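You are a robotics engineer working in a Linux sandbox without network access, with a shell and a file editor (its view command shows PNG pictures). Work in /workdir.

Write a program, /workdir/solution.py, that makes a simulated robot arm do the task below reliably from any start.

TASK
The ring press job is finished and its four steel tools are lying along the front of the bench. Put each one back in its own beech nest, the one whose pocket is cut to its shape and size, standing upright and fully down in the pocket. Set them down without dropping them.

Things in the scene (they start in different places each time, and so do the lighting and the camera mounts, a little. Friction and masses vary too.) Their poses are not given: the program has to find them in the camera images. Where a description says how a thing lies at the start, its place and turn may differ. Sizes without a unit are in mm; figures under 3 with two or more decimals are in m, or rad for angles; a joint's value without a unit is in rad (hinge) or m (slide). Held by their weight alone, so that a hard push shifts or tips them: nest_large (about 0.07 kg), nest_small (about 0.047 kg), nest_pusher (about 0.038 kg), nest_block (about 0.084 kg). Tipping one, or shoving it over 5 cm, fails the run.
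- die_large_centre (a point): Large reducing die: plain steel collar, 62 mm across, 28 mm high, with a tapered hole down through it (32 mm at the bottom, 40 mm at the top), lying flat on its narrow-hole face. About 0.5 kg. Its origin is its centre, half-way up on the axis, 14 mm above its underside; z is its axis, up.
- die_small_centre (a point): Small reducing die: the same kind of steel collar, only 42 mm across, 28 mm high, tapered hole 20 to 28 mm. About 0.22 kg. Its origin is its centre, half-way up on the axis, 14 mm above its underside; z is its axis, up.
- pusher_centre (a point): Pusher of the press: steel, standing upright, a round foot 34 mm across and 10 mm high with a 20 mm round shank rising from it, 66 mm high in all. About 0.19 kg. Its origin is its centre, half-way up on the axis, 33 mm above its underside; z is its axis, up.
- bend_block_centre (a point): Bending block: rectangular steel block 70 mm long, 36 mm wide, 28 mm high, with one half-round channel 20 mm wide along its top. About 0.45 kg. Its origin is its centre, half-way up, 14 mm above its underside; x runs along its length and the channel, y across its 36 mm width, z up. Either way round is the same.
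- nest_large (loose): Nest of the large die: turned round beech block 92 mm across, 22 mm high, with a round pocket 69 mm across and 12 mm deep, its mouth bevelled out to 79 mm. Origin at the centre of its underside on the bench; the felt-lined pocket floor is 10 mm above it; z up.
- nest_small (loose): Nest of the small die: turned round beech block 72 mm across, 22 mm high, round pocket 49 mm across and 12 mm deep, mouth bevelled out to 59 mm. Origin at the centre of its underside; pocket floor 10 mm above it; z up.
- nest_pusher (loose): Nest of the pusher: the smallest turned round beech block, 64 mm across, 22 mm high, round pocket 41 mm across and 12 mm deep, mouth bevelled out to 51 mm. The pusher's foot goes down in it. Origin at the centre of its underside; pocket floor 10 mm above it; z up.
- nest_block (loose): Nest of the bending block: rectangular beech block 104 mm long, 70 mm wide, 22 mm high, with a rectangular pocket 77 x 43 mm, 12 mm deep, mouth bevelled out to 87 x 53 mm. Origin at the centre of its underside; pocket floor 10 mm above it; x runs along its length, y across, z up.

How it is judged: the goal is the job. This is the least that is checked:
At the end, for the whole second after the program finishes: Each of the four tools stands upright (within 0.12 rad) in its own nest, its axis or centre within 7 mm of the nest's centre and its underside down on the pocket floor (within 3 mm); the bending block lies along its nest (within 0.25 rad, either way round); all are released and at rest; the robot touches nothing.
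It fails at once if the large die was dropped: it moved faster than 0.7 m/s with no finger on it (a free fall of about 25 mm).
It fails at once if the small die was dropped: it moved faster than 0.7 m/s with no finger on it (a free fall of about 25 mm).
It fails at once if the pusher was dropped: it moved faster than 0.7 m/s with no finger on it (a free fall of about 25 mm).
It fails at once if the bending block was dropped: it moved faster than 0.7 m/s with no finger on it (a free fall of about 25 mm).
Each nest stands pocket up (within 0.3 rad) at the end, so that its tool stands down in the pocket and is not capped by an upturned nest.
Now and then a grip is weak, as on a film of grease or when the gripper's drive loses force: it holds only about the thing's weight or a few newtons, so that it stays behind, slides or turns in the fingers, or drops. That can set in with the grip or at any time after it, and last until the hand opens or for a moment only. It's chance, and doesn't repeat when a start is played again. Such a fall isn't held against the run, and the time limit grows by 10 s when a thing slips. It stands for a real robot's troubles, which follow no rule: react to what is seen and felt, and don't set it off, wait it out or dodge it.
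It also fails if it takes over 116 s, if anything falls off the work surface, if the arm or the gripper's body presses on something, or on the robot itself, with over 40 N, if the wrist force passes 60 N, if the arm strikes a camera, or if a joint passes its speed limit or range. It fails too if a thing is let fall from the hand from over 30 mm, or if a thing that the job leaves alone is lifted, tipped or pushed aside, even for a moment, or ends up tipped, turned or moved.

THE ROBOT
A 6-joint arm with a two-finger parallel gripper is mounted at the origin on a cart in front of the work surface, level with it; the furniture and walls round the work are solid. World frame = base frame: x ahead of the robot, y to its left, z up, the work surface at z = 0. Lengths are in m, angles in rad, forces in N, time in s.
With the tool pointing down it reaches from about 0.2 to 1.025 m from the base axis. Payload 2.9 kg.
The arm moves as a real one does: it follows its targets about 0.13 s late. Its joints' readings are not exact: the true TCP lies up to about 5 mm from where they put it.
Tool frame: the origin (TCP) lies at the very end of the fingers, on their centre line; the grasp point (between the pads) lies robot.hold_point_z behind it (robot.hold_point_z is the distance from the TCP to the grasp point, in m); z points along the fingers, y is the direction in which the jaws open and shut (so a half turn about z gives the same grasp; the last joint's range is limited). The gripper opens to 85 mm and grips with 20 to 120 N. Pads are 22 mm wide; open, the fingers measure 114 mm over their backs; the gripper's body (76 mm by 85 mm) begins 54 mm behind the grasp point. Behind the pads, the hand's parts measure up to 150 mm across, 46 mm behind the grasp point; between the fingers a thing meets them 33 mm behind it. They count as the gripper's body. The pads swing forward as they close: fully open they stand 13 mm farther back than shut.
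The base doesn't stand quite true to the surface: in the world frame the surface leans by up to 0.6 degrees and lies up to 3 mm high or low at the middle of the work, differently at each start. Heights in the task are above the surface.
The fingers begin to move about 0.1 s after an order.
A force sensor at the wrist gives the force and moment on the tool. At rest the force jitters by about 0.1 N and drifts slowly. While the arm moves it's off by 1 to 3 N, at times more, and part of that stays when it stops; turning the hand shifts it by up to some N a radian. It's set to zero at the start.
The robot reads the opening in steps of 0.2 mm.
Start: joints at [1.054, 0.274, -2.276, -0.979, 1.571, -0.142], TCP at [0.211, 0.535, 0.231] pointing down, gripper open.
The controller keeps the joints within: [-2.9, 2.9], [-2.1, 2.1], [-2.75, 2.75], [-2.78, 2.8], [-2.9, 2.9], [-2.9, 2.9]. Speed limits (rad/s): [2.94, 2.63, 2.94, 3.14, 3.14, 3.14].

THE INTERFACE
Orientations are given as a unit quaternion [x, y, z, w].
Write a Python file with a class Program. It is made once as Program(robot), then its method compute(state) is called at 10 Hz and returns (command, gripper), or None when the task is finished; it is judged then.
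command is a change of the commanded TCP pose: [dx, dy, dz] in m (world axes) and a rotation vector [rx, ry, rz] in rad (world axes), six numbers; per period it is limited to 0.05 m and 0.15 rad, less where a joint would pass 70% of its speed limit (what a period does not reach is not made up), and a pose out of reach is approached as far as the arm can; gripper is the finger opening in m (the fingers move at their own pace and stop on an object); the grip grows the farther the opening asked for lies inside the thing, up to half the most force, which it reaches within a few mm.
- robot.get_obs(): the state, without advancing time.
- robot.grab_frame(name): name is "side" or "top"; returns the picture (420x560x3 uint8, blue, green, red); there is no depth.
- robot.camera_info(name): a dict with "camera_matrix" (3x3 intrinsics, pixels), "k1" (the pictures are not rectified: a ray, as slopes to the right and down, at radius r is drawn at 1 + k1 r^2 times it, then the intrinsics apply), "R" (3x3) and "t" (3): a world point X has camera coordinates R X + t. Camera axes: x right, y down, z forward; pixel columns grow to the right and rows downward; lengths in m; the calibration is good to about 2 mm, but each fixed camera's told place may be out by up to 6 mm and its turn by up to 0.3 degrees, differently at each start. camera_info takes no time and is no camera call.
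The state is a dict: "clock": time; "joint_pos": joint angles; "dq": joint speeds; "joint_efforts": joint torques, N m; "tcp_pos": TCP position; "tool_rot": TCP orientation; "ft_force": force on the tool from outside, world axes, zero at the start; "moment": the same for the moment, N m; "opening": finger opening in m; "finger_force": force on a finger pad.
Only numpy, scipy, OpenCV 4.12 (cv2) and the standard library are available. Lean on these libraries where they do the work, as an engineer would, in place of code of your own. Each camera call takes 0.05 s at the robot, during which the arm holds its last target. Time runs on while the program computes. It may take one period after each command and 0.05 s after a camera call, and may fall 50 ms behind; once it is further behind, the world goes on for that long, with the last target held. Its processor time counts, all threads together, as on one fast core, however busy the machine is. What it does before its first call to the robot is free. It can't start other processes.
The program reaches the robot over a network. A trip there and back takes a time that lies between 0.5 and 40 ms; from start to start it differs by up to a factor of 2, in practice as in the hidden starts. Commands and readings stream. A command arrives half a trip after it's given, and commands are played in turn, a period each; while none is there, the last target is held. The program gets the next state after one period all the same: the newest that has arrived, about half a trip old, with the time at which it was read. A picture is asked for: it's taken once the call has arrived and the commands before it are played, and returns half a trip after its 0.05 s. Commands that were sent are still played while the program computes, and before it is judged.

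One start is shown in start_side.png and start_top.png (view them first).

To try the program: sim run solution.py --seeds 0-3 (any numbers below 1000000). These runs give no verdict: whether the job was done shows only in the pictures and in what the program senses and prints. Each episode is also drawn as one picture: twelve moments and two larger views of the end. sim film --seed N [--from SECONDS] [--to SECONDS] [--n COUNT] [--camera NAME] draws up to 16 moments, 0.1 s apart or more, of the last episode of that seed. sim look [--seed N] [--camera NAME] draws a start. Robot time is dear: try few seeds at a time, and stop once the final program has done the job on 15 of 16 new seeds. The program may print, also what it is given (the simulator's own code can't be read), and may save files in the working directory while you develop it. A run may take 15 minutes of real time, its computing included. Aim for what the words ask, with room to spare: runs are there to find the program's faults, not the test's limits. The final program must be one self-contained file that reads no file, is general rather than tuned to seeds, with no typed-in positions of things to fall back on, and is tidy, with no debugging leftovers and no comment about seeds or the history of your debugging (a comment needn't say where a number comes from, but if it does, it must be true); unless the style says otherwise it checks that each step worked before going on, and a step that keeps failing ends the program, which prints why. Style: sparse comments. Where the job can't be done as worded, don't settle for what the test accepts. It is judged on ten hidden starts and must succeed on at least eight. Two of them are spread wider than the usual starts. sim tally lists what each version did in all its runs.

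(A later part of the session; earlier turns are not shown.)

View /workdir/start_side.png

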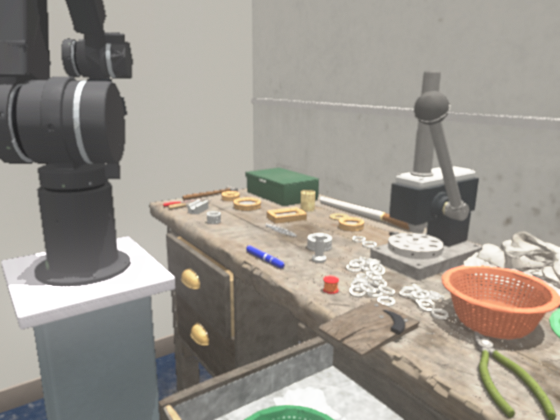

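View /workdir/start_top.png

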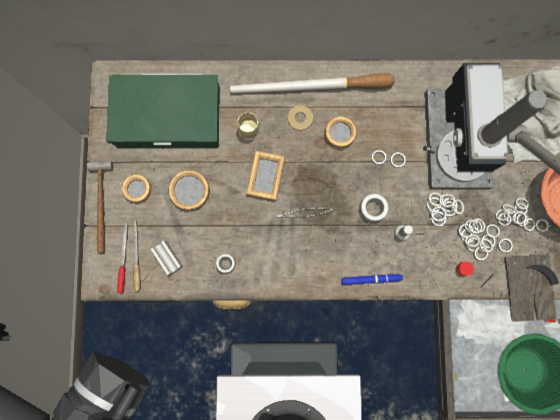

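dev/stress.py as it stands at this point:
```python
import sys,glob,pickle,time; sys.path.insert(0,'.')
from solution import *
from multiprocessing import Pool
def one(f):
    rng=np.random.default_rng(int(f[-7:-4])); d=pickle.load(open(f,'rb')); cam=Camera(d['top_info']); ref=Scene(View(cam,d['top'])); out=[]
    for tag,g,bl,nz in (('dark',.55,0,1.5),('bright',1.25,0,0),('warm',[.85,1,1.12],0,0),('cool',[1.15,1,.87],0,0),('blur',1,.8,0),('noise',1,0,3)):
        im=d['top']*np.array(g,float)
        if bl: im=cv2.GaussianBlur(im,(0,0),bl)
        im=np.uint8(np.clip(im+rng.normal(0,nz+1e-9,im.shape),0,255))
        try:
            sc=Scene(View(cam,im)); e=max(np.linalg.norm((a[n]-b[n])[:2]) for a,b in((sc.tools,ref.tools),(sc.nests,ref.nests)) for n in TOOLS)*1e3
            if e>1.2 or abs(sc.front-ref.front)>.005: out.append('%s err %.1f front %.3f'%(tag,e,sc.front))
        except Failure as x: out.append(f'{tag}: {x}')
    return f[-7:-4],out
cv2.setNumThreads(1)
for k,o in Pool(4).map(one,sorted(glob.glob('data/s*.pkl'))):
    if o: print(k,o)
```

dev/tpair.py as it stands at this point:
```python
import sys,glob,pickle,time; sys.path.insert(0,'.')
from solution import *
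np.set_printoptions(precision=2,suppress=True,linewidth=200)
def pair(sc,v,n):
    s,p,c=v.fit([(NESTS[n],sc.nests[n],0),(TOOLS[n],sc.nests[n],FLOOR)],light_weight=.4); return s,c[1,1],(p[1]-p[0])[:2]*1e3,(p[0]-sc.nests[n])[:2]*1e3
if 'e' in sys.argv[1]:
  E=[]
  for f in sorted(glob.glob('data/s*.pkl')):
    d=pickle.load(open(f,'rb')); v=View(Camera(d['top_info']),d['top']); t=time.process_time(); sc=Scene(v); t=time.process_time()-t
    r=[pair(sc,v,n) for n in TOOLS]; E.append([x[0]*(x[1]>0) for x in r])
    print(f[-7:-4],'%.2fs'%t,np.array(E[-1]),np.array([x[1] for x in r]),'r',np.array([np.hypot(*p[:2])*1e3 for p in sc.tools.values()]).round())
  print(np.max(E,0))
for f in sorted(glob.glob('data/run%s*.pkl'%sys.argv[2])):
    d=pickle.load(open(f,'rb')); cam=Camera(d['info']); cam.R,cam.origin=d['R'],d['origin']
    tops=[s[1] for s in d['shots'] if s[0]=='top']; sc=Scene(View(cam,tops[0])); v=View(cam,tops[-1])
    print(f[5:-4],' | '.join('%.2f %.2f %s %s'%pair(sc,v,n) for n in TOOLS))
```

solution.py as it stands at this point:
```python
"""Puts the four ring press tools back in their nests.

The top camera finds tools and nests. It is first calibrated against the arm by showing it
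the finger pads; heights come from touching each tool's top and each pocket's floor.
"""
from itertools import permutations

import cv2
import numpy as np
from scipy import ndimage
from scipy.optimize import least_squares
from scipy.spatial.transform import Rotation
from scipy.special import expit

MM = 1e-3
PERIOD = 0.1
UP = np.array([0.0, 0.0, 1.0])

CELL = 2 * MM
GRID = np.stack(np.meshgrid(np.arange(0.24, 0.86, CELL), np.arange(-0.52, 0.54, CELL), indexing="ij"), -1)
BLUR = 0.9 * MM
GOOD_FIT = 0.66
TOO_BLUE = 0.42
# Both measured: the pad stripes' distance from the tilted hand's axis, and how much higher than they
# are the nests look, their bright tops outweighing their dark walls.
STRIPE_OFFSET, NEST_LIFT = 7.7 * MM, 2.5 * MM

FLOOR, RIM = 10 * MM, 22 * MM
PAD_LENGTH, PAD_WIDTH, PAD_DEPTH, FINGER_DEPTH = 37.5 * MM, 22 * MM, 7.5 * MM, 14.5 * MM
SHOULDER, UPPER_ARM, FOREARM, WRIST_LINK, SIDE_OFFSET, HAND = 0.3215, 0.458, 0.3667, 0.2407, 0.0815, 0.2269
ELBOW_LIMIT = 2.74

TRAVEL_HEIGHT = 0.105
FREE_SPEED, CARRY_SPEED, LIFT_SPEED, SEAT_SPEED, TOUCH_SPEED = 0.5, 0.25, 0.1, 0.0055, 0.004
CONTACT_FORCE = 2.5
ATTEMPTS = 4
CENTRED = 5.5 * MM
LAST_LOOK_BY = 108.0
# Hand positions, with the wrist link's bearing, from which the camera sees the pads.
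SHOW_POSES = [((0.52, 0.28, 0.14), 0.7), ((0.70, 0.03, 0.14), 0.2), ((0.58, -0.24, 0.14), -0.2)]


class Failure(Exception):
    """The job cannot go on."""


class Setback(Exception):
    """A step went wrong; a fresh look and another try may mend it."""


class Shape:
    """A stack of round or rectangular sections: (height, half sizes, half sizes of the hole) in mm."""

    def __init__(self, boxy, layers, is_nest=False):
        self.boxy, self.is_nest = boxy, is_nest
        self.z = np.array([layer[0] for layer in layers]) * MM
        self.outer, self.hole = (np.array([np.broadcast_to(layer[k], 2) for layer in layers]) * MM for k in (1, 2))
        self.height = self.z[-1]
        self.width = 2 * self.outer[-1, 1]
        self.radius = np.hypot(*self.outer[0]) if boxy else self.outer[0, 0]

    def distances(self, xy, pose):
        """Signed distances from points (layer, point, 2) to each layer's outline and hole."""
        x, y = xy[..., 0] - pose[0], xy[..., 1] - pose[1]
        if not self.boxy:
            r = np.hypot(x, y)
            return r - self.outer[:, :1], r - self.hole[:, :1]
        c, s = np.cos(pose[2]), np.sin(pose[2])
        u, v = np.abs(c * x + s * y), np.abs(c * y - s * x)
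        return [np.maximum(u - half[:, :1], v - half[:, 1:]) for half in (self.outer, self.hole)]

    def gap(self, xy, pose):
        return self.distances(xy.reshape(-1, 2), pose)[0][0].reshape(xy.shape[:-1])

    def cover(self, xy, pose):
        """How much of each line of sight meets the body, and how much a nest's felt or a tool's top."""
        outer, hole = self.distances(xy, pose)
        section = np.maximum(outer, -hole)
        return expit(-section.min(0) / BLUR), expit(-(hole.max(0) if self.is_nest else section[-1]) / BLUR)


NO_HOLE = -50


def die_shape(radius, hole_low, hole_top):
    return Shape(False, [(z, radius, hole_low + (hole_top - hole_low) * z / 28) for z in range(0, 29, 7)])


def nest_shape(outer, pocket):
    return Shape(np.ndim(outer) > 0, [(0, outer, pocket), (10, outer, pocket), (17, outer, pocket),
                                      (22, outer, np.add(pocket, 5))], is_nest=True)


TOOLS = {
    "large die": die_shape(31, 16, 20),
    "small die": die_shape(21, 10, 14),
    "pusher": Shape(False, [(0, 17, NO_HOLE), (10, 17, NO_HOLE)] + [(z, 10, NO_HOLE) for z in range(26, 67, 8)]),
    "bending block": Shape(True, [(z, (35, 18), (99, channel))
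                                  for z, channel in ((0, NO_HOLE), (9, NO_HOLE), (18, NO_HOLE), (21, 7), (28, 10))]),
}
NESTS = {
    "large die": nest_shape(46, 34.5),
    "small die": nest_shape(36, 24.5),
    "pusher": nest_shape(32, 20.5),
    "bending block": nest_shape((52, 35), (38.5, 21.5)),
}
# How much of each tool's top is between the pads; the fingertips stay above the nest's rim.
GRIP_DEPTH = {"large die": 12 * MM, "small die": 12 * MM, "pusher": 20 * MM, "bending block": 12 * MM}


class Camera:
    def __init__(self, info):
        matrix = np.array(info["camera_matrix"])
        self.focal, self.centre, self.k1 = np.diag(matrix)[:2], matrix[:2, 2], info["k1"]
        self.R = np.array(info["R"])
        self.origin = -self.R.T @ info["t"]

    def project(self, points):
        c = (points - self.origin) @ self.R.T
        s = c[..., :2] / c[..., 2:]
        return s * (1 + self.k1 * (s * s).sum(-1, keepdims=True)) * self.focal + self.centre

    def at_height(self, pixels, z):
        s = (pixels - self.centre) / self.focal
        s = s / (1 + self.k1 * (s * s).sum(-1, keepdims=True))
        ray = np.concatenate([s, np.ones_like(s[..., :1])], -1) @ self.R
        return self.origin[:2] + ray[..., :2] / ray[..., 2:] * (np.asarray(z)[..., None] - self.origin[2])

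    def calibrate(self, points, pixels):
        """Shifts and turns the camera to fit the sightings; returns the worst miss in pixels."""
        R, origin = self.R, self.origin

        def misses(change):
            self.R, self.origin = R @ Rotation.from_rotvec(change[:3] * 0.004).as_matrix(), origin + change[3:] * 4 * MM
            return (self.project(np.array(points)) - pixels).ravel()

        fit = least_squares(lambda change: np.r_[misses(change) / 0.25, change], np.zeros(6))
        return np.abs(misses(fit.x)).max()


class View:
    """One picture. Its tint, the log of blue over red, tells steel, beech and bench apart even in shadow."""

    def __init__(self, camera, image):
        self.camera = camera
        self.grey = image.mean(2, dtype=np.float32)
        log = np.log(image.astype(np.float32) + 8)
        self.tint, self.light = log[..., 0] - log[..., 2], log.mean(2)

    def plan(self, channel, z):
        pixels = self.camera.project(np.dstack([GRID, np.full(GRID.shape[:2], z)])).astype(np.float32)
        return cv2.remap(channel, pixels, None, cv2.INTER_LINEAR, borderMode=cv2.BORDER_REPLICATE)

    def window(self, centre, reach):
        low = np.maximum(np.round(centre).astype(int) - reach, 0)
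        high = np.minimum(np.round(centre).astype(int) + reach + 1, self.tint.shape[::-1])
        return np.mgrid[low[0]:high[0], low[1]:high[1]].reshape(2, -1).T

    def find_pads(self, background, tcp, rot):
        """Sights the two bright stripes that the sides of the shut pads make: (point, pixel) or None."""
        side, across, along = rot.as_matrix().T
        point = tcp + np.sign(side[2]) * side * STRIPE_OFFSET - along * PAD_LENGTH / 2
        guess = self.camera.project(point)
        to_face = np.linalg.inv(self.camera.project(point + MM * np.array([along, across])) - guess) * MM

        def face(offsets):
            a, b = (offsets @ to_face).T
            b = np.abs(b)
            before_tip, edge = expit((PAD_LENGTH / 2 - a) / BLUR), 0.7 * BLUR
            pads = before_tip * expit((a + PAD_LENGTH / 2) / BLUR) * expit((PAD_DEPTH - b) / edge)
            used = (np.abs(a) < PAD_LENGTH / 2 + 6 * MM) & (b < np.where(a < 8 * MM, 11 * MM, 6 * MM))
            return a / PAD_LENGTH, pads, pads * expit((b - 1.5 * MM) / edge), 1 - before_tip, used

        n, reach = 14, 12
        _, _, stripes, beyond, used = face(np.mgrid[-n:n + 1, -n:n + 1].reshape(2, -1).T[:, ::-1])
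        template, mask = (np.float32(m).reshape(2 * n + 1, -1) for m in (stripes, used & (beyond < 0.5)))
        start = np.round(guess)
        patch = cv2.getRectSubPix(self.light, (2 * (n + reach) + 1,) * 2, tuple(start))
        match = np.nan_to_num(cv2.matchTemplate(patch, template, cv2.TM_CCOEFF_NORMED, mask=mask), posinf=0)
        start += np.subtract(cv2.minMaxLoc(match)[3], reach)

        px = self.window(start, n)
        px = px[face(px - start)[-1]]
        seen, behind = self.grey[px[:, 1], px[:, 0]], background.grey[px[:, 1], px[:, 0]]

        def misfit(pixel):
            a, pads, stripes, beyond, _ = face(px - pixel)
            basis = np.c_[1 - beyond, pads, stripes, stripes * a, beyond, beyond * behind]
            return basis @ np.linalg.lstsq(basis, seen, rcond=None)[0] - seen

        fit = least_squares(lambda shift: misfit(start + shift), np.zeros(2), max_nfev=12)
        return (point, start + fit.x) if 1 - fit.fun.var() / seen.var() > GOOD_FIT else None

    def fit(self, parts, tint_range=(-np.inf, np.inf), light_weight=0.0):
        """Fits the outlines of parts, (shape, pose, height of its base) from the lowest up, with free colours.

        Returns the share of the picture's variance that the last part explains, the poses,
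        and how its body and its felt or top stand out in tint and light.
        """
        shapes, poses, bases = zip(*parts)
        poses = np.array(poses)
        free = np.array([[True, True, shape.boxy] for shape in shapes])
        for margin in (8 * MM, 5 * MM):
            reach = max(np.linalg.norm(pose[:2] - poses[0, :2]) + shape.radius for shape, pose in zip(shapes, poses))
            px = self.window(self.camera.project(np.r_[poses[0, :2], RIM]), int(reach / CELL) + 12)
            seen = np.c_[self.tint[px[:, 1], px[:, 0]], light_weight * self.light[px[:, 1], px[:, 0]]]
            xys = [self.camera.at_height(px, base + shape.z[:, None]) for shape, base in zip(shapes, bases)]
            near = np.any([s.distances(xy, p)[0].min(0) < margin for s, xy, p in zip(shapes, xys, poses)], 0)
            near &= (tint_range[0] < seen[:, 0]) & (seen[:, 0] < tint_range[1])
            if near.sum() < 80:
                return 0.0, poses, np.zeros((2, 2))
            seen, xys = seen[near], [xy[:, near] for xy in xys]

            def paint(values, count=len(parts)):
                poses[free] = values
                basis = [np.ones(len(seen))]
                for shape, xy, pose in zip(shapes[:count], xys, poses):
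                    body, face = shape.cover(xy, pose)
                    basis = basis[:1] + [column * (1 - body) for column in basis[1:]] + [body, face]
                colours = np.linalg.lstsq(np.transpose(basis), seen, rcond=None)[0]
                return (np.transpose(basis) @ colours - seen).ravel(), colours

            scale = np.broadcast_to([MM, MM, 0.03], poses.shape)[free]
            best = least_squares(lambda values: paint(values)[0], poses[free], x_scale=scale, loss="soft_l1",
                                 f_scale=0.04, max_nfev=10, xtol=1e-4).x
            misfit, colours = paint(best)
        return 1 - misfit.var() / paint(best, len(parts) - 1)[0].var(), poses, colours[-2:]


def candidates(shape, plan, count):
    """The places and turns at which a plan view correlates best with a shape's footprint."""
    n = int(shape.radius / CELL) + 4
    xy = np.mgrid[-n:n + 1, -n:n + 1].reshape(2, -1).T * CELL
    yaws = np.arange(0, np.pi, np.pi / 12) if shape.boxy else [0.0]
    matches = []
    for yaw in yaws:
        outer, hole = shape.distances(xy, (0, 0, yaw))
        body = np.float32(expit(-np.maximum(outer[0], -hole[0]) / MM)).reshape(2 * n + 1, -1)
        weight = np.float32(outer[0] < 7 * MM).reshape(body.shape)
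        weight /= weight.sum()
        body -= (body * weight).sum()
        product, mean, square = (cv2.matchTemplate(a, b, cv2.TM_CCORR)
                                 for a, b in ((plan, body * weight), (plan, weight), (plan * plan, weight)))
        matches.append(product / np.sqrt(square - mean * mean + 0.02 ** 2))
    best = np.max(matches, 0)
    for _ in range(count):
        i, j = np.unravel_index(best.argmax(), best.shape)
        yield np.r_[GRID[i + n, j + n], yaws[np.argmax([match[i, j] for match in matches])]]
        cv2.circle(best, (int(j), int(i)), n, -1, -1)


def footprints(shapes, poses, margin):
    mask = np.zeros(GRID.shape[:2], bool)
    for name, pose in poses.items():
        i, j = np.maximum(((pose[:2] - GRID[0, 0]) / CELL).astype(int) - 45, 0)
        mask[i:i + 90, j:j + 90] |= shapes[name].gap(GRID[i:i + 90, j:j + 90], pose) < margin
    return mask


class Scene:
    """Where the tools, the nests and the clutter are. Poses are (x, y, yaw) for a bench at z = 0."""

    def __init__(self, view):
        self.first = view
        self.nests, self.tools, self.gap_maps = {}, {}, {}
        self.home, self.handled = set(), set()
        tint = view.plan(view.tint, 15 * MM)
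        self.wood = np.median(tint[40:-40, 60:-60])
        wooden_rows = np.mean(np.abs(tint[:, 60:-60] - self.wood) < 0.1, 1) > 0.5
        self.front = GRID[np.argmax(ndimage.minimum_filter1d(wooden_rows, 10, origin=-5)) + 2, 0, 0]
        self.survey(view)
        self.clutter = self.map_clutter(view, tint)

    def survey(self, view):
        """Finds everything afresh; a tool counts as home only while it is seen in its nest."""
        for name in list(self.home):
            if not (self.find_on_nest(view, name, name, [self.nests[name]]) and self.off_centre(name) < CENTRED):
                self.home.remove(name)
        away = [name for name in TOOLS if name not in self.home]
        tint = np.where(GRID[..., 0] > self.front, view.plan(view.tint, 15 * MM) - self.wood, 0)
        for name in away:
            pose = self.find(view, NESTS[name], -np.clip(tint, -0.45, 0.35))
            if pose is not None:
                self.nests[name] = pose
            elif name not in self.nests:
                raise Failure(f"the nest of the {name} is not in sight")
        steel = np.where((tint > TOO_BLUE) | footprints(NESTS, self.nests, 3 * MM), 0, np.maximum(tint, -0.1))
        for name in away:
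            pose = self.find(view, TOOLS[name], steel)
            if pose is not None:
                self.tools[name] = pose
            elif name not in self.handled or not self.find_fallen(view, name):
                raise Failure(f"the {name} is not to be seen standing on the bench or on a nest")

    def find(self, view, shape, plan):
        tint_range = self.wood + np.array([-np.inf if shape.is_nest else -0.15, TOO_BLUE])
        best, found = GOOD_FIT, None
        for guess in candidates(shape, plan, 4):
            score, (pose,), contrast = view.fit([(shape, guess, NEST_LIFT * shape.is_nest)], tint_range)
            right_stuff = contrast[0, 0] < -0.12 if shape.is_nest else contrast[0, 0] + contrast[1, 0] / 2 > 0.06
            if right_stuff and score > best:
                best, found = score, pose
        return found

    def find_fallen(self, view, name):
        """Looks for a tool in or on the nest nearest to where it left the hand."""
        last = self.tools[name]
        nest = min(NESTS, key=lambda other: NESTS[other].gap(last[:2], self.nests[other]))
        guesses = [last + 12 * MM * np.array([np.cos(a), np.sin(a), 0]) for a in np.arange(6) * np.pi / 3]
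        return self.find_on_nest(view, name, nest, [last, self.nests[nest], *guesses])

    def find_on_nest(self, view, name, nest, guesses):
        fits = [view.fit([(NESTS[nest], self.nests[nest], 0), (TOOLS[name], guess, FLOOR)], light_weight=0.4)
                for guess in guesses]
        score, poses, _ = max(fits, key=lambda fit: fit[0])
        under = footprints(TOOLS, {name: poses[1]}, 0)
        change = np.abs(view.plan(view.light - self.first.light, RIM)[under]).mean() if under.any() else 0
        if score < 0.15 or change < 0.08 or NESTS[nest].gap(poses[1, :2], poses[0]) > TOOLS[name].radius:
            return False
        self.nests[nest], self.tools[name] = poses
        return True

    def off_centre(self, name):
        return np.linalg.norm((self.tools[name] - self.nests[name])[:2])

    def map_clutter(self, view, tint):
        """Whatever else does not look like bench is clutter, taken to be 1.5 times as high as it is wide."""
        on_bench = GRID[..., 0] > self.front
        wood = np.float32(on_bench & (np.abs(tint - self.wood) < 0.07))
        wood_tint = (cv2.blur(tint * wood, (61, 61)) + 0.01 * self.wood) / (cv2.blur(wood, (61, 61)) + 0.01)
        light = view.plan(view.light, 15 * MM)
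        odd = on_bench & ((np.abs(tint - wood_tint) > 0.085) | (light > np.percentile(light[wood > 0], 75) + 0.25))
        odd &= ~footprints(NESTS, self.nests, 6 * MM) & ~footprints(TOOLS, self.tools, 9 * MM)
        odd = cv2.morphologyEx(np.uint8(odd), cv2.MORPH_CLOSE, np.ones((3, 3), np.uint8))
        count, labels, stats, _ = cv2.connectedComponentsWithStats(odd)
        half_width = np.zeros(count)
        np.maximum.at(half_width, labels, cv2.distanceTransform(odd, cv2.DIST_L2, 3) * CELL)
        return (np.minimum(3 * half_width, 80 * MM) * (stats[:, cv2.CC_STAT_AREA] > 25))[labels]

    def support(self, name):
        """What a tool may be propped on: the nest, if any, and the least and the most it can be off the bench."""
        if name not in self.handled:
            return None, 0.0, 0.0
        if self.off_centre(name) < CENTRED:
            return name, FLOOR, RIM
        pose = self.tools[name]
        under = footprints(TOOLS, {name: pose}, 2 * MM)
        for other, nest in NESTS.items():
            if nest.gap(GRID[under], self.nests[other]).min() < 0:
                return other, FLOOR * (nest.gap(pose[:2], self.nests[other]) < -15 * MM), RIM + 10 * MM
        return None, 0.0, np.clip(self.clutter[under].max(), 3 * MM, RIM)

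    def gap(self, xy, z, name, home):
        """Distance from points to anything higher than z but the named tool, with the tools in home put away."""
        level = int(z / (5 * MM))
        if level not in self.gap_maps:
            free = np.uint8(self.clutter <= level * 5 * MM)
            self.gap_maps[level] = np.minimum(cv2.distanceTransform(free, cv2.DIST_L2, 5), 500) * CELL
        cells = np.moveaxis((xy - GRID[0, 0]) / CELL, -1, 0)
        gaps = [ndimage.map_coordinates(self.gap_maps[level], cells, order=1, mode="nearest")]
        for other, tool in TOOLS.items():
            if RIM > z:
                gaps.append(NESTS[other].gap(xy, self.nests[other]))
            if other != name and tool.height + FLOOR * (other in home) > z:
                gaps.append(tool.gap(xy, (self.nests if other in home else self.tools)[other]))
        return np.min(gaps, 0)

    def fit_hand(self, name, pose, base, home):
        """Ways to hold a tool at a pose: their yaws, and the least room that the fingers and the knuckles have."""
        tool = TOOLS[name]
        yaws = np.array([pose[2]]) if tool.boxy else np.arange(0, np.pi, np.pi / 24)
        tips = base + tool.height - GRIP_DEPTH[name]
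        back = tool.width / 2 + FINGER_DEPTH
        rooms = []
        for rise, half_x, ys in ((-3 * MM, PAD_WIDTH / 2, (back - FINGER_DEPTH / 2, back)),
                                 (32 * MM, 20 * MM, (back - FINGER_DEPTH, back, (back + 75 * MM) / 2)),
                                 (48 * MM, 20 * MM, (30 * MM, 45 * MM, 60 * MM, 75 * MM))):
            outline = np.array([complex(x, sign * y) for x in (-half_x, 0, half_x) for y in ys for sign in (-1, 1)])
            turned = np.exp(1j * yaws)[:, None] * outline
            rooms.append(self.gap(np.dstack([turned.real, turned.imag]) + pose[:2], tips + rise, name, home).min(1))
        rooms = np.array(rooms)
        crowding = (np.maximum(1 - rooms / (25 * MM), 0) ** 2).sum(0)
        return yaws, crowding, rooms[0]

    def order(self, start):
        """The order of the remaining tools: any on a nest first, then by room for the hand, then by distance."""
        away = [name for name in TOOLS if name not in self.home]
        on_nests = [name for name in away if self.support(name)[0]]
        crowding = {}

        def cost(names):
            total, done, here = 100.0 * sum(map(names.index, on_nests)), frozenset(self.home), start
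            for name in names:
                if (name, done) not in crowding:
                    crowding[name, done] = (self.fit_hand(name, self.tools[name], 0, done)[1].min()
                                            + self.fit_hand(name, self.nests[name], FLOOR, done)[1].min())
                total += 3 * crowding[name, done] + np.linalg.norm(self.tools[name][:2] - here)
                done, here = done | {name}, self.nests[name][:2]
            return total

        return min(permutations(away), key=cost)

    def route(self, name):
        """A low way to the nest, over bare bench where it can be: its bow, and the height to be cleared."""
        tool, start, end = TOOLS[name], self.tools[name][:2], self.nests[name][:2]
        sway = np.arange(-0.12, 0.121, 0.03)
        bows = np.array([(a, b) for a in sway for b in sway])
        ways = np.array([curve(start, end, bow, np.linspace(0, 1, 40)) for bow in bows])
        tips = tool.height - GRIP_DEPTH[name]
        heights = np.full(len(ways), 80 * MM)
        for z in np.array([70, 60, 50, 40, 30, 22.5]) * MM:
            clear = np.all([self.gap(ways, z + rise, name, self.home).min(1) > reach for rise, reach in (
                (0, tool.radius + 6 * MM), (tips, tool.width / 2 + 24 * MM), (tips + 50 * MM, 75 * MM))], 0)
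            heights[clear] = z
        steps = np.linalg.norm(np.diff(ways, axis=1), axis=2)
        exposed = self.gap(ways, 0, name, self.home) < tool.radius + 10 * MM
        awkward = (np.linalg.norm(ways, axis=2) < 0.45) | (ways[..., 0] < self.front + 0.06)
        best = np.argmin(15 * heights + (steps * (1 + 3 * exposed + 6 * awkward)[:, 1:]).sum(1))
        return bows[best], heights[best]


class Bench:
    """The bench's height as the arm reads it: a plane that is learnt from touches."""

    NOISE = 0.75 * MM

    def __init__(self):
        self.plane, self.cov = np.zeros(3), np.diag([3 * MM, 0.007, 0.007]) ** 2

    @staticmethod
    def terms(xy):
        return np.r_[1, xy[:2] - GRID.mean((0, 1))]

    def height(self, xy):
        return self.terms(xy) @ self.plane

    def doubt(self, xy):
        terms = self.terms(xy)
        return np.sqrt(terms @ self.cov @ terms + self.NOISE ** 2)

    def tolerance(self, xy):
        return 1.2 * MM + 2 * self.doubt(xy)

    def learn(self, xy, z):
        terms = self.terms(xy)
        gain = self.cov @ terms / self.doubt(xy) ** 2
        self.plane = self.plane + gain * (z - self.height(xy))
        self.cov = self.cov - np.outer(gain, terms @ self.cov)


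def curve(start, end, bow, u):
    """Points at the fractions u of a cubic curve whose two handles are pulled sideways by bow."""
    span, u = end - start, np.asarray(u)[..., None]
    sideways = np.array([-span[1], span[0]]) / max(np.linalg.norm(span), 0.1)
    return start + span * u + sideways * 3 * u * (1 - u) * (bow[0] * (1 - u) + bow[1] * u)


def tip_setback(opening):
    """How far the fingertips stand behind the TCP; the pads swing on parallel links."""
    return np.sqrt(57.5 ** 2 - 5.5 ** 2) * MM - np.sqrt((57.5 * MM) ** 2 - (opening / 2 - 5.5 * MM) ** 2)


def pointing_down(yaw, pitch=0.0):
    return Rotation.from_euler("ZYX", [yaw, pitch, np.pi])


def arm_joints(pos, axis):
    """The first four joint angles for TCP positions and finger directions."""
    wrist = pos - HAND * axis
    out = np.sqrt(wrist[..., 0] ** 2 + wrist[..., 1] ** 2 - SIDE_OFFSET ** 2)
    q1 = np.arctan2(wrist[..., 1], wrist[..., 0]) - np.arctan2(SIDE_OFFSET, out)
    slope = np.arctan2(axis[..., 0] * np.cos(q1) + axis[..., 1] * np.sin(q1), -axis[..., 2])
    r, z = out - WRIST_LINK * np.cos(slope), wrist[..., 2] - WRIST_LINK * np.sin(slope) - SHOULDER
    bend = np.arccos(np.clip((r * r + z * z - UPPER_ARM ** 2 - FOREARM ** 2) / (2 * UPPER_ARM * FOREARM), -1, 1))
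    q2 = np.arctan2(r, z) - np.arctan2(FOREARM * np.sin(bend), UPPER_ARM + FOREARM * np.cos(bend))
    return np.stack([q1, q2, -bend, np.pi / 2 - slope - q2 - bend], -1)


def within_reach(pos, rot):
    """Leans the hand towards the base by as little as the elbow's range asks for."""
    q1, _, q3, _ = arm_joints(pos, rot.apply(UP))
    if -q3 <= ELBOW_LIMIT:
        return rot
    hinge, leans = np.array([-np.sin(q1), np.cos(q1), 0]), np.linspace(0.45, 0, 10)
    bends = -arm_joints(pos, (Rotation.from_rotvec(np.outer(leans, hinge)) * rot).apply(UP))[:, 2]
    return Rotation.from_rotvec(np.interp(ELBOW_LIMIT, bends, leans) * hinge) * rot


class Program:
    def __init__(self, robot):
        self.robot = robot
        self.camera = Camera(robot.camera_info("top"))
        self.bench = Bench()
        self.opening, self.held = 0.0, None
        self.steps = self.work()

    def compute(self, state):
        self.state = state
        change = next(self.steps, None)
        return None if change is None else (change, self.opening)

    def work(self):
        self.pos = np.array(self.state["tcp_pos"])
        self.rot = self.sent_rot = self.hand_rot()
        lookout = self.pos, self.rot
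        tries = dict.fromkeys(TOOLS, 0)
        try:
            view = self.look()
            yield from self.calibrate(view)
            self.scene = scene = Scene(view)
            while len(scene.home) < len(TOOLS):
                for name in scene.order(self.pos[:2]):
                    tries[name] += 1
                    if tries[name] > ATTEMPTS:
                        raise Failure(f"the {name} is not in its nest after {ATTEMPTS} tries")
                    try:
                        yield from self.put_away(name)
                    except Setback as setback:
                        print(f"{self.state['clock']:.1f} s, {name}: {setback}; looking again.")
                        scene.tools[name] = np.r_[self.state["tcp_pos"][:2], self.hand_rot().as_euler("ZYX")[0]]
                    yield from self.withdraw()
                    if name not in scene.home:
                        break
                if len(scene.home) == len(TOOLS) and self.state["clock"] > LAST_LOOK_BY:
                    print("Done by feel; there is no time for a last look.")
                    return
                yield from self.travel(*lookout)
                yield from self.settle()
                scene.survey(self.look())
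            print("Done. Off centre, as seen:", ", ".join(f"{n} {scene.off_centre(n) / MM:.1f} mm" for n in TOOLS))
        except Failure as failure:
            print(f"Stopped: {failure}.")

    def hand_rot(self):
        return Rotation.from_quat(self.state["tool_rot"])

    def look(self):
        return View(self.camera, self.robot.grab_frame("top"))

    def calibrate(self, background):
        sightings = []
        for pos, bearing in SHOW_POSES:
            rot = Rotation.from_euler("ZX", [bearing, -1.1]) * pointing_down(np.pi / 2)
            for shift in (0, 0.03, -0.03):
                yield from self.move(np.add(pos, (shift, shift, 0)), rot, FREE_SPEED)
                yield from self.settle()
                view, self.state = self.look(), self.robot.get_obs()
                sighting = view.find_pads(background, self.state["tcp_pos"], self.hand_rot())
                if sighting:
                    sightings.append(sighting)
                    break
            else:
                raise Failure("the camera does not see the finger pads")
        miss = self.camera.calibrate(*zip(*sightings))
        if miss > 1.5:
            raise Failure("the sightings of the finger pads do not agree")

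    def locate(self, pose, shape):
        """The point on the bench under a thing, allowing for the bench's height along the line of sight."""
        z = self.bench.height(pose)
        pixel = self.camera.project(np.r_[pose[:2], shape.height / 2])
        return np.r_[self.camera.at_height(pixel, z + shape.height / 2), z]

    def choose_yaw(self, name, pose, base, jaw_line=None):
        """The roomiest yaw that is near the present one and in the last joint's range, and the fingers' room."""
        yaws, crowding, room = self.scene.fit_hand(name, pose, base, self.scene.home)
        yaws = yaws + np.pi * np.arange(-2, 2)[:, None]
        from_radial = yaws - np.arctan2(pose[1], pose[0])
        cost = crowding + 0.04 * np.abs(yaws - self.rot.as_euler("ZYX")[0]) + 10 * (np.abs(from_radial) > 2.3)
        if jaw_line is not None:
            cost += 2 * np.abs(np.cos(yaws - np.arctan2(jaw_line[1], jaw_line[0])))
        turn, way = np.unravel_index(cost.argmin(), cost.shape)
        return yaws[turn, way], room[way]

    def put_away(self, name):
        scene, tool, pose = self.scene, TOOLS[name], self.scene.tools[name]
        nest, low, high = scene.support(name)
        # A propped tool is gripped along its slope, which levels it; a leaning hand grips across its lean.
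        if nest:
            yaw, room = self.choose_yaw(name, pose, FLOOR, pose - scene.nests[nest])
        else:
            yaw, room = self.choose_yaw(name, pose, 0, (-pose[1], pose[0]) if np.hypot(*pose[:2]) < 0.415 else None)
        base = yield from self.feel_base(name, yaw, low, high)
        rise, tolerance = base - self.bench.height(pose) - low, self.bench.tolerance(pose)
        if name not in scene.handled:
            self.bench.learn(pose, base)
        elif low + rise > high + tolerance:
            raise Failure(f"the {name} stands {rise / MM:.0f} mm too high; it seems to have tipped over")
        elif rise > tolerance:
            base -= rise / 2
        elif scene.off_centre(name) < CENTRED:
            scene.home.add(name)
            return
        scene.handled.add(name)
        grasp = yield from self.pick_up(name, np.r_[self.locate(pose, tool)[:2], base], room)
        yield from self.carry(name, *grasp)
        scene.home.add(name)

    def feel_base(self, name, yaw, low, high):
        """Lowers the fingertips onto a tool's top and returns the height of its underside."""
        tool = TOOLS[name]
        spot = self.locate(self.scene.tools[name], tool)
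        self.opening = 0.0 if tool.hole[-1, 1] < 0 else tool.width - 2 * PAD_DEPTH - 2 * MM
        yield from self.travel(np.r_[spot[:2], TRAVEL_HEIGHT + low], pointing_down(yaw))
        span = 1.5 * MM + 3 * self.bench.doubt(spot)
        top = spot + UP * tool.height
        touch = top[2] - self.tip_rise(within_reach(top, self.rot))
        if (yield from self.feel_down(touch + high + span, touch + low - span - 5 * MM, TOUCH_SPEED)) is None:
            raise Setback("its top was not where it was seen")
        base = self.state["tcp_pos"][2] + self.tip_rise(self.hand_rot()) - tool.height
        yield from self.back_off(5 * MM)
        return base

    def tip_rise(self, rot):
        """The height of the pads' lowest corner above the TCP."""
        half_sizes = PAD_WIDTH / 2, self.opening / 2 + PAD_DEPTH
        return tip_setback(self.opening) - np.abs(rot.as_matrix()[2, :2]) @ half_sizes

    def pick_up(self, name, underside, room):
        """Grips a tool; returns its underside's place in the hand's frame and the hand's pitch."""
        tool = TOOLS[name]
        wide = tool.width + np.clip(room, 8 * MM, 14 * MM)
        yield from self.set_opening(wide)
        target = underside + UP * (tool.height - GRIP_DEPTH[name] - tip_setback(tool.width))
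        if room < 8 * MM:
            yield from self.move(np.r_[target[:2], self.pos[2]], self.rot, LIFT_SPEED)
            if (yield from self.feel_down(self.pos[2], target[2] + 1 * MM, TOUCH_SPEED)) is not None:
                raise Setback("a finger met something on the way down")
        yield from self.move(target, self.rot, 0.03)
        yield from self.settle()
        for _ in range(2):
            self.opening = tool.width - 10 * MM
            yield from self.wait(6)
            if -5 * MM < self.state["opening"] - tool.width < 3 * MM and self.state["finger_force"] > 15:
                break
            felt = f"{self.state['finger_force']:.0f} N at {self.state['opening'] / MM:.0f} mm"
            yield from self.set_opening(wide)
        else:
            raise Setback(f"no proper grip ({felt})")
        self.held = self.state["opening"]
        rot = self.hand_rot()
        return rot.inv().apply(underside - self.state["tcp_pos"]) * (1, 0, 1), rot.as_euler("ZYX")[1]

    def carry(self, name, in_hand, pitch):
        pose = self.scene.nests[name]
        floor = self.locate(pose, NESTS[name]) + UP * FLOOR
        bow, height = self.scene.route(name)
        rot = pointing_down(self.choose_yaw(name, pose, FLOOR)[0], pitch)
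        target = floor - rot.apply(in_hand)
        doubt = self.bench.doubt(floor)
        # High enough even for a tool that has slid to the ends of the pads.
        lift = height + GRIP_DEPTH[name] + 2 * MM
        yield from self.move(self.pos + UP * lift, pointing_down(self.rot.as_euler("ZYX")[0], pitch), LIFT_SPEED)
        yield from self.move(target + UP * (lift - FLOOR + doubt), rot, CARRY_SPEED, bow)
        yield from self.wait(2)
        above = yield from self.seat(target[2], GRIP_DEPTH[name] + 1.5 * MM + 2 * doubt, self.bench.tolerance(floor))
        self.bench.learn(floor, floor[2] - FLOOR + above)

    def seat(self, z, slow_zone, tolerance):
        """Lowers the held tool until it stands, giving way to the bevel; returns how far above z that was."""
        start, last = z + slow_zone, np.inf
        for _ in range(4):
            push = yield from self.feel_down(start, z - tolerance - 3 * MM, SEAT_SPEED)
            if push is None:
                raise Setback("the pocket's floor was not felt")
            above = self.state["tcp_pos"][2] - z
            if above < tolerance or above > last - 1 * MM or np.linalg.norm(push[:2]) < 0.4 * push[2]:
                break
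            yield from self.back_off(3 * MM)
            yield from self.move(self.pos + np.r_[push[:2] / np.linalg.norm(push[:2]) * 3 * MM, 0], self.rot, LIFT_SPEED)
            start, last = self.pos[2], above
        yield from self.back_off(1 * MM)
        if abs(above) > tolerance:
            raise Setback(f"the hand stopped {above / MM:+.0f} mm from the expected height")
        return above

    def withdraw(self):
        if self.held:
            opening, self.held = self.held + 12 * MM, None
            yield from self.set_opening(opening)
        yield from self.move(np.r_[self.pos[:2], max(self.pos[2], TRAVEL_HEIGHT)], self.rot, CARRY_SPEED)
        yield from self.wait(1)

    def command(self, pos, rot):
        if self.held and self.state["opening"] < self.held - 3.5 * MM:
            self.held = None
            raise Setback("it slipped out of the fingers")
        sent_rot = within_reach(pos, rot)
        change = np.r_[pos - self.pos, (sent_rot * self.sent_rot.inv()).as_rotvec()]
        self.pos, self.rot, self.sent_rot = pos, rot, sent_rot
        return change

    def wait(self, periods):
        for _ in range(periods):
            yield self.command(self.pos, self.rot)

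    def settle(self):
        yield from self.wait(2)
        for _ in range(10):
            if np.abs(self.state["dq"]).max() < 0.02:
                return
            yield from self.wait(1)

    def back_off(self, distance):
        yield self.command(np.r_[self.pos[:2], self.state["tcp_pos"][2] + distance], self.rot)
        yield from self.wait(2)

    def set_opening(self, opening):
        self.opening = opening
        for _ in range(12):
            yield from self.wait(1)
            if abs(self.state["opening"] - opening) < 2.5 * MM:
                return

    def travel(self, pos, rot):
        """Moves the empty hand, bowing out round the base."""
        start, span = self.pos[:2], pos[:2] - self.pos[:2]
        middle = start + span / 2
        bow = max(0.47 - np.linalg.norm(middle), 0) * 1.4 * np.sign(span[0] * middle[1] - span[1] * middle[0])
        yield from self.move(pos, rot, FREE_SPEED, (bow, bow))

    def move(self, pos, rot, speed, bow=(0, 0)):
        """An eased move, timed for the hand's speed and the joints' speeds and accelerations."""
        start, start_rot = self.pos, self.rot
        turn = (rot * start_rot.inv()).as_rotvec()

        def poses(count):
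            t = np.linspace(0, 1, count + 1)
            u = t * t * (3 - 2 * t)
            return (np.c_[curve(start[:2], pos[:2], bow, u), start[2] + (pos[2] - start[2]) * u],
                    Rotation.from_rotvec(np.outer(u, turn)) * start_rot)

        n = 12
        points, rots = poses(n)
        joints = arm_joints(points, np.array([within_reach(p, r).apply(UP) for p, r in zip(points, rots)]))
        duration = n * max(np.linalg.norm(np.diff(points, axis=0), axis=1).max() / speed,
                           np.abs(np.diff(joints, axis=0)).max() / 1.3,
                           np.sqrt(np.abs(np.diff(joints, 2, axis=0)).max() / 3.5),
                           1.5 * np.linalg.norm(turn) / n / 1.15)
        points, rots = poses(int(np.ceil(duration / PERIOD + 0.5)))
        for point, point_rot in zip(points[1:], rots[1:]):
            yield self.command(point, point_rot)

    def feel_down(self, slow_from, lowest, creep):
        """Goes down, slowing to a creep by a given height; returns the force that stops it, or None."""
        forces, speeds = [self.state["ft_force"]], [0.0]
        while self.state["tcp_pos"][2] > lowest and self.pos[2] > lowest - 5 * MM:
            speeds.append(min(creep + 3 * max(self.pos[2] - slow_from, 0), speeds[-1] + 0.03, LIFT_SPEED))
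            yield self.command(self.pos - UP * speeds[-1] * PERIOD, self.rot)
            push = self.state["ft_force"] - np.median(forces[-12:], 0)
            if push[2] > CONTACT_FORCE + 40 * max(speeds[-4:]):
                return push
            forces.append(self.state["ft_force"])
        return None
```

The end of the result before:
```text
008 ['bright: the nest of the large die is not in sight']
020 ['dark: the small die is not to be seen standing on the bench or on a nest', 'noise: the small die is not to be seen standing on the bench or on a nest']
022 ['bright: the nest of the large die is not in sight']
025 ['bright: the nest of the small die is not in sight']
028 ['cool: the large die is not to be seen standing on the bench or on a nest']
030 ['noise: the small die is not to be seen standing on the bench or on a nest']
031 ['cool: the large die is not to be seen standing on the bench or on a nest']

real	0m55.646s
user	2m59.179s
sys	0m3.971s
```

```bash
cd /workdir; python3 - <<'EOF'
t=open('solution.py').read()
def rep(a,b):
    global t
    assert t.count(a)==1,(a,t.count(a)); t=t.replace(a,b)
rep('''        self.tint, self.light = log[..., 0] - log[..., 2], log.mean(2)
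''','''        tint, self.light = log[..., 0] - log[..., 2], log.mean(2)
        # Where red is overexposed, green stands in for it.
        self.tint = np.where(image[..., 2] > 250, np.minimum(tint, 1.6 * (log[..., 0] - log[..., 1])), tint)
''')
open('solution.py','w').write(t)
EOF
cat > dev/stress2.py <<'EOF'
import sys,glob,pickle,time; sys.path.insert(0,'.')
import solution; from solution import *
from multiprocessing import Pool
class S(Scene):
    rec=[]
    def find(self, view, shape, plan, *a):
        tr = self.wood + np.array([-np.inf if shape.is_nest else -0.15, TOO_BLUE]); r=[]
        for guess in candidates(shape, plan, 4):
            score, (pose,), c = view.fit([(shape, guess, NEST_LIFT * shape.is_nest)], tr)
            r.append((score,c[0,0] if shape.is_nest else c[0,0]+c[1,0]/2,pose))
        ok=lambda x:x[1]<-.12 if shape.is_nest else x[1]>.06
        truth=self.truth[id(shape)]; good=[x for x in r if np.linalg.norm((x[2]-truth)[:2])<.004]; bad=[x for x in r if np.linalg.norm((x[2]-truth)[:2])>.01 and ok(x)]
        g=max(good,key=lambda x:x[0]) if good else (0,0); self.rec.append((g[0],abs(g[1]),max([x[0] for x in bad]+[0]))); return truth
def one(f):
    rng=np.random.default_rng(int(f[-7:-4])); d=pickle.load(open(f,'rb')); cam=Camera(d['top_info']); ref=Scene(View(cam,d['top'])); out=[]
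    S.truth={id(A[n]):B[n] for A,B in((TOOLS,ref.tools),(NESTS,ref.nests)) for n in TOOLS}
    for tag,g,bl,nz in T:
        im=d['top']*np.array(g,float)
        im=np.uint8(np.clip(im+rng.normal(0,nz+1e-9,im.shape),0,255)); S.rec=[]; S(View(cam,im)); out.append(S.rec)
    return out
T=(('plain',1,0,0),('dark',.55,0,1.5),('bright',1.25,0,0),('warm',[.85,1,1.12],0,0),('cool',[1.15,1,.87],0,0),('noise',1,0,3))
cv2.setNumThreads(1); np.set_printoptions(precision=2,suppress=True)
a=np.array(Pool(4).map(one,sorted(glob.glob('data/s*.pkl'))))
for i,x in enumerate(T): print(x[0],'\n true min',a[:,i,:,0].min(0),'contrast min',a[:,i,:,1].min(0),'\n false max',a[:,i,:,2].max(0),'margin min',(a[:,i,:,0]-a[:,i,:,2]).min(0))
EOF
time OMP_NUM_THREADS=1 python3 dev/stress2.py
```

```text
plain 
 true min [0.9  0.87 0.89 0.88 0.89 0.89 0.9  0.87] contrast min [0.21 0.21 0.31 0.23 0.12 0.11 0.12 0.12] 
 false max [0.12 0.56 0.61 0.25 0.14 0.52 0.79 0.52] margin min [0.82 0.4  0.35 0.66 0.8  0.42 0.18 0.4 ]
dark 
 true min [0.89 0.87 0.88 0.87 0.72 0.66 0.74 0.73] contrast min [0.21 0.21 0.3  0.23 0.11 0.11 0.12 0.12] 
 false max [0.   0.54 0.5  0.24 0.13 0.45 0.75 0.42] margin min [0.89 0.4  0.42 0.66 0.62 0.27 0.08 0.42]
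bright 
 true min [0.88 0.84 0.89 0.77 0.88 0.9  0.91 0.84] contrast min [0.25 0.2  0.32 0.21 0.12 0.12 0.12 0.13] 
 false max [0.16 0.56 0.61 0.26 0.26 0.52 0.8  0.53] margin min [0.74 0.37 0.36 0.62 0.68 0.41 0.17 0.3 ]
warm 
 true min [0.94 0.91 0.91 0.92 0.88 0.87 0.9  0.87] contrast min [0.3  0.28 0.35 0.25 0.12 0.11 0.12 0.11] 
 false max [0.14 0.55 0.6  0.26 0.18 0.53 0.71 0.51] margin min [0.82 0.41 0.36 0.69 0.73 0.42 0.22 0.43]
cool 
 true min [0.9  0.87 0.89 0.88 0.65 0.67 0.82 0.59] contrast min [0.21 0.2  0.3  0.23 0.12 0.11 0.11 0.12] 
 false max [0.14 0.56 0.62 0.25 0.09 0.52 0.78 0.63] margin min [0.81 0.4  0.34 0.66 0.65 0.32 0.14 0.26]
noise 
 true min [0.89 0.86 0.87 0.86 0.7  0.6  0.69 0.69] contrast min [0.21 0.21 0.31 0.24 0.12 0.11 0.12 0.12] 
 false max [0.13 0.54 0.48 0.27 0.16 0.46 0.7  0.41] margin min [0.8  0.4  0.43 0.59 0.61 0.3  0.12 0.44]

real	0m59.671s
user	3m14.693s
sys	0m4.420s
```

```bash
cd /workdir; cat > dev/fp.py <<'EOF'
import sys,glob,pickle,time; sys.path.insert(0,'.')
from solution import *
np.set_printoptions(precision=3,suppress=True)
class S(Scene):
    def find(self, view, shape, plan, *a):
        best=Scene.find(self,view,shape,plan,*a)
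        if shape is TOOLS['pusher']:
            for g in candidates(shape,plan,6):
                s,(p,),c=view.fit([(shape,g,0)],self.wood+np.array([-.15,TOO_BLUE]))
                if s>.5 and np.linalg.norm(p-best)>.01: print(f[-7:-4],round(s,2),p[:2],c[:,0])
        return best
for f in sorted(glob.glob('data/s*.pkl')):
    d=pickle.load(open(f,'rb')); S(View(Camera(d['top_info']),d['top']))
EOF
OMP_NUM_THREADS=1 python3 dev/fp.py
```

```text
000 0.62 [ 0.631 -0.42 ] [ 0.07  -0.139]
000 0.56 [ 0.832 -0.114] [ 0.058 -0.098]
001 0.65 [ 0.623 -0.409] [ 0.078 -0.153]
001 0.54 [0.809 0.122] [ 0.058 -0.084]
002 0.56 [ 0.833 -0.112] [ 0.061 -0.108]
002 0.62 [ 0.634 -0.415] [ 0.067 -0.138]
003 0.56 [ 0.828 -0.117] [ 0.06  -0.107]
003 0.61 [ 0.629 -0.422] [ 0.072 -0.131]
003 0.52 [0.814 0.112] [ 0.059 -0.087]
005 0.66 [0.725 0.093] [ 0.28  -0.234]
005 0.51 [ 0.658 -0.454] [ 0.108 -0.144]
005 0.51 [ 0.61  -0.097] [0.02  0.049]
006 0.52 [ 0.831 -0.114] [ 0.065 -0.111]
006 0.51 [0.72  0.088] [ 0.215 -0.18 ]
007 0.54 [ 0.831 -0.112] [ 0.063 -0.107]
007 0.52 [0.817 0.116] [ 0.055 -0.081]
008 0.51 [0.718 0.085] [ 0.278 -0.002]
008 0.55 [ 0.666 -0.461] [ 0.067 -0.228]
009 0.53 [ 0.669 -0.453] [ 0.053 -0.098]
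010 0.61 [ 0.628 -0.413] [ 0.068 -0.14 ]
011 0.56 [ 0.819 -0.112] [ 0.052 -0.098]
011 0.6 [ 0.623 -0.418] [ 0.071 -0.138]
012 0.52 [ 0.828 -0.109] [ 0.062 -0.115]
013 0.5 [0.819 0.116] [ 0.054 -0.079]
014 0.6 [ 0.631 -0.411] [ 0.076 -0.145]
015 0.66 [0.726 0.099] [ 0.249 -0.243]
016 0.52 [0.717 0.087] [ 0.201 -0.183]
017 0.55 [ 0.822 -0.109] [ 0.052 -0.096]
017 0.56 [0.809 0.119] [ 0.051 -0.074]
018 0.63 [ 0.632 -0.408] [ 0.085 -0.152]
018 0.52 [ 0.828 -0.107] [ 0.059 -0.098]
019 0.53 [ 0.831 -0.105] [ 0.065 -0.109]
019 0.54 [ 0.664 -0.443] [ 0.053 -0.092]
021 0.53 [ 0.835 -0.108] [ 0.055 -0.098]
021 0.53 [0.821 0.122] [ 0.05  -0.076]
022 0.62 [0.704 0.087] [-0.03   0.209]
022 0.56 [ 0.662 -0.458] [ 0.028 -0.143]
023 0.61 [ 0.629 -0.423] [ 0.083 -0.147]
023 0.56 [0.816 0.111] [ 0.054 -0.08 ]
023 0.58 [ 0.83  -0.117] [ 0.044 -0.089]
025 0.58 [0.822 0.401] [ 0.139 -0.264]
026 0.54 [ 0.82  -0.109] [ 0.058 -0.101]
027 0.56 [ 0.833 -0.114] [ 0.056 -0.102]
027 0.55 [0.818 0.116] [ 0.058 -0.08 ]
028 0.56 [ 0.829 -0.106] [ 0.058 -0.099]
028 0.51 [0.814 0.124] [ 0.057 -0.083]
028 0.59 [ 0.633 -0.411] [ 0.056 -0.119]
029 0.62 [ 0.628 -0.414] [ 0.06  -0.134]
030 0.53 [ 0.821 -0.117] [ 0.052 -0.089]
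030 0.54 [0.806 0.114] [ 0.052 -0.074]
030 0.56 [ 0.626 -0.419] [ 0.056 -0.11 ]
031 0.52 [ 0.669 -0.457] [ 0.089 -0.143]
031 0.5 [ 0.836 -0.113] [ 0.073 -0.124]
031 0.5 [0.822 0.116] [ 0.062 -0.093]
032 0.74 [0.728 0.104] [ 0.219 -0.173]
032 0.53 [ 0.83  -0.103] [ 0.067 -0.109]
032 0.53 [ 0.63  -0.409] [ 0.063 -0.122]
032 0.52 [0.816 0.128] [ 0.068 -0.089]
033 0.56 [ 0.828 -0.114] [ 0.061 -0.098]
033 0.55 [ 0.627 -0.416] [ 0.064 -0.115]
035 0.51 [ 0.827 -0.112] [ 0.057 -0.096]
037 0.63 [0.711 0.086] [-0.025  0.18 ]
037 0.53 [ 0.833 -0.109] [ 0.062 -0.104]
038 0.5 [ 0.833 -0.108] [ 0.061 -0.105]
038 0.55 [ 0.667 -0.452] [ 0.048 -0.074]
039 0.79 [0.731 0.086] [ 0.244 -0.234]
039 0.55 [ 0.666 -0.457] [ 0.05  -0.124]
```

```bash
cd /workdir; python3 - <<'EOF'
t=open('solution.py').read()
def rep(a,b):
    global t
    assert t.count(a)==1,(a,t.count(a)); t=t.replace(a,b)
rep('''            near &= (tint_range[0] < seen[:, 0]) & (seen[:, 0] < tint_range[1])
            if near.sum() < 80:
''','''            area = near.sum()
            near &= (tint_range[0] < seen[:, 0]) & (seen[:, 0] < tint_range[1])
            if near.sum() < 80:
''')
rep('''        return 1 - misfit.var() / paint(best, len(parts) - 1)[0].var(), poses, colours[-2:]
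''','''        explained = 1 - misfit.var() / paint(best, len(parts) - 1)[0].var()
        return explained * len(seen) / area, poses, colours[-2:, 0]
''')
rep("return 0.0, poses, np.zeros((2, 2))","return 0.0, poses, np.zeros(2)")
rep('''        Returns the share of the picture's variance that the last part explains, the poses,
        and how its body and its felt or top stand out in tint and light.
''','''        Returns the share of the variance that the last part explains (pixels outside tint_range count
        as unexplained), the poses, and the steps in tint to its body and to its felt or top.
''')
rep('''            score, (pose,), contrast = view.fit([(shape, guess, NEST_LIFT * shape.is_nest)], tint_range)
            right_stuff = contrast[0, 0] < -0.12 if shape.is_nest else contrast[0, 0] + contrast[1, 0] / 2 > 0.06
''','''            score, (pose,), (body, face) = view.fit([(shape, guess, NEST_LIFT * shape.is_nest)], tint_range)
            right_stuff = body < -0.12 if shape.is_nest else body > 0.06 and abs(face) < 0.75 * body
''')
rep('''        best, found = GOOD_FIT, None
''','''        # At the first look everything is known to be in plain view, so a poorer fit will do.
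        best, found = (0.5 if view is self.first else GOOD_FIT), None
''')
open('solution.py','w').write(t)
t=open('dev/stress2.py').read()
t=t.replace("r.append((score,c[0,0] if shape.is_nest else c[0,0]+c[1,0]/2,pose))","r.append((score,c[0],pose,abs(c[1]/(c[0]+1e-9))))").replace("else x[1]>.06","else x[1]>.06 and x[3]<.75").replace("else (0,0);","else (0,0,0,0);").replace("max([x[0] for x in bad]+[0])))","max([x[0] for x in bad]+[0]),g[3]))")
t=t.replace("'\\n false max'","'face ratio max',a[:,i,4:,3].max(0),'\\n false max'")
open('dev/stress2.py','w').write(t)
EOF
OMP_NUM_THREADS=1 python3 dev/stress2.py;  OMP_NUM_THREADS=1 python3 dev/stress.py
```

```text
multiprocessing.pool.RemoteTraceback: 
"""
Traceback (most recent call last):
  File "/workdir/dev/stress2.py", line 15, in one
    rng=np.random.default_rng(int(f[-7:-4])); d=pickle.load(open(f,'rb')); cam=Camera(d['top_info']); ref=Scene(View(cam,d['top'])); out=[]
                                                                                                          ~~~~~^^^^^^^^^^^^^^^^^^^^
  File "/workdir/solution.py", line 275, in __init__
    self.survey(view)
    ~~~~~~~~~~~^^^^^^
  File "/workdir/solution.py", line 297, in survey
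    raise Failure(f"the {name} is not to be seen standing on the bench or on a nest")
solution.Failure: the large die is not to be seen standing on the bench or on a nest
"""

The above exception was the direct cause of the following exception:

Traceback (most recent call last):
  File "/workdir/dev/stress2.py", line 23, in <module>
    a=np.array(Pool(4).map(one,sorted(glob.glob('data/s*.pkl'))))
               ~~~~~~~~~~~^^^^^^^^^^^^^^^^^^^^^^^^^^^^^^^^^^^^^^
solution.Failure: the large die is not to be seen standing on the bench or on a nest
multiprocessing.pool.RemoteTraceback: 
"""
Traceback (most recent call last):
  File "/workdir/dev/stress.py", line 5, in one
    rng=np.random.default_rng(int(f[-7:-4])); d=pickle.load(open(f,'rb')); cam=Camera(d['top_info']); ref=Scene(View(cam,d['top'])); out=[]
                                                                                                          ~~~~~^^^^^^^^^^^^^^^^^^^^
  File "/workdir/solution.py", line 275, in __init__
    self.survey(view)
    ~~~~~~~~~~~^^^^^^
  File "/workdir/solution.py", line 297, in survey
    raise Failure(f"the {name} is not to be seen standing on the bench or on a nest")
solution.Failure: the large die is not to be seen standing on the bench or on a nest
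"""

The above exception was the direct cause of the following exception:

Traceback (most recent call last):
  File "/workdir/dev/stress.py", line 16, in <module>
    for k,o in Pool(4).map(one,sorted(glob.glob('data/s*.pkl'))):
               ~~~~~~~~~~~^^^^^^^^^^^^^^^^^^^^^^^^^^^^^^^^^^^^^^
solution.Failure: the large die is not to be seen standing on the bench or on a nest
```

```bash
cd /workdir; sed -i 's/else body > 0.06 and abs(face) < 0.75 \* body/else body + face \/ 2 > 0.05/' solution.py; python3 - <<'EOF'
t=open('/workdir/dev/stress2.py').read()
t=t.replace("r.append((score,c[0],pose,abs(c[1]/(c[0]+1e-9))))","r.append((score,c[0] if shape.is_nest else c[0]+c[1]/2,pose,abs(c[1]/(c[0]+1e-9))))").replace("x[1]>.06 and x[3]<.75","x[1]>.05")
open('/workdir/dev/stress2.py','w').write(t)
EOF
OMP_NUM_THREADS=1 python3 dev/stress2.py;  OMP_NUM_THREADS=1 python3 dev/stress.py
```

```text
plain 
 true min [0.9  0.87 0.89 0.88 0.89 0.89 0.89 0.87] contrast min [0.21 0.21 0.31 0.23 0.12 0.11 0.12 0.12] face ratio max [0.89 0.74 0.83 0.41] 
 false max [0.12 0.56 0.61 0.25 0.21 0.52 0.5  0.52] margin min [0.82 0.4  0.35 0.66 0.76 0.42 0.47 0.4 ]
dark 
 true min [0.89 0.87 0.88 0.87 0.72 0.66 0.74 0.73] contrast min [0.21 0.21 0.3  0.23 0.11 0.11 0.12 0.12] face ratio max [0.9  0.77 0.67 0.41] 
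 false max [0.   0.54 0.5  0.24 0.2  0.44 0.49 0.42] margin min [0.89 0.4  0.42 0.66 0.61 0.28 0.32 0.42]
bright 
 true min [0.88 0.84 0.89 0.77 0.88 0.9  0.9  0.84] contrast min [0.25 0.2  0.32 0.21 0.12 0.12 0.12 0.13] face ratio max [1.44 0.99 0.58 0.26] 
 false max [0.16 0.56 0.61 0.26 0.21 0.52 0.47 0.53] margin min [0.74 0.37 0.36 0.62 0.73 0.41 0.48 0.3 ]
warm 
 true min [0.94 0.91 0.91 0.92 0.88 0.87 0.9  0.87] contrast min [0.3  0.28 0.35 0.25 0.12 0.11 0.12 0.11] face ratio max [0.82 0.68 0.72 0.37] 
 false max [0.14 0.55 0.6  0.26 0.22 0.53 0.44 0.51] margin min [0.82 0.41 0.36 0.69 0.73 0.42 0.48 0.43]
cool 
 true min [0.9  0.87 0.89 0.88 0.65 0.67 0.82 0.59] contrast min [0.21 0.2  0.3  0.23 0.12 0.11 0.11 0.12] face ratio max [0.64 0.83 0.55 0.24] 
 false max [0.14 0.56 0.62 0.25 0.21 0.52 0.48 0.63] margin min [0.81 0.4  0.34 0.66 0.63 0.26 0.44 0.26]
noise 
 true min [0.89 0.86 0.87 0.86 0.7  0.6  0.69 0.69] contrast min [0.21 0.21 0.31 0.24 0.12 0.11 0.12 0.12] face ratio max [0.85 0.79 0.78 0.38] 
 false max [0.13 0.54 0.48 0.27 0.18 0.45 0.52 0.4 ] margin min [0.8  0.4  0.43 0.59 0.61 0.27 0.27 0.44]
```

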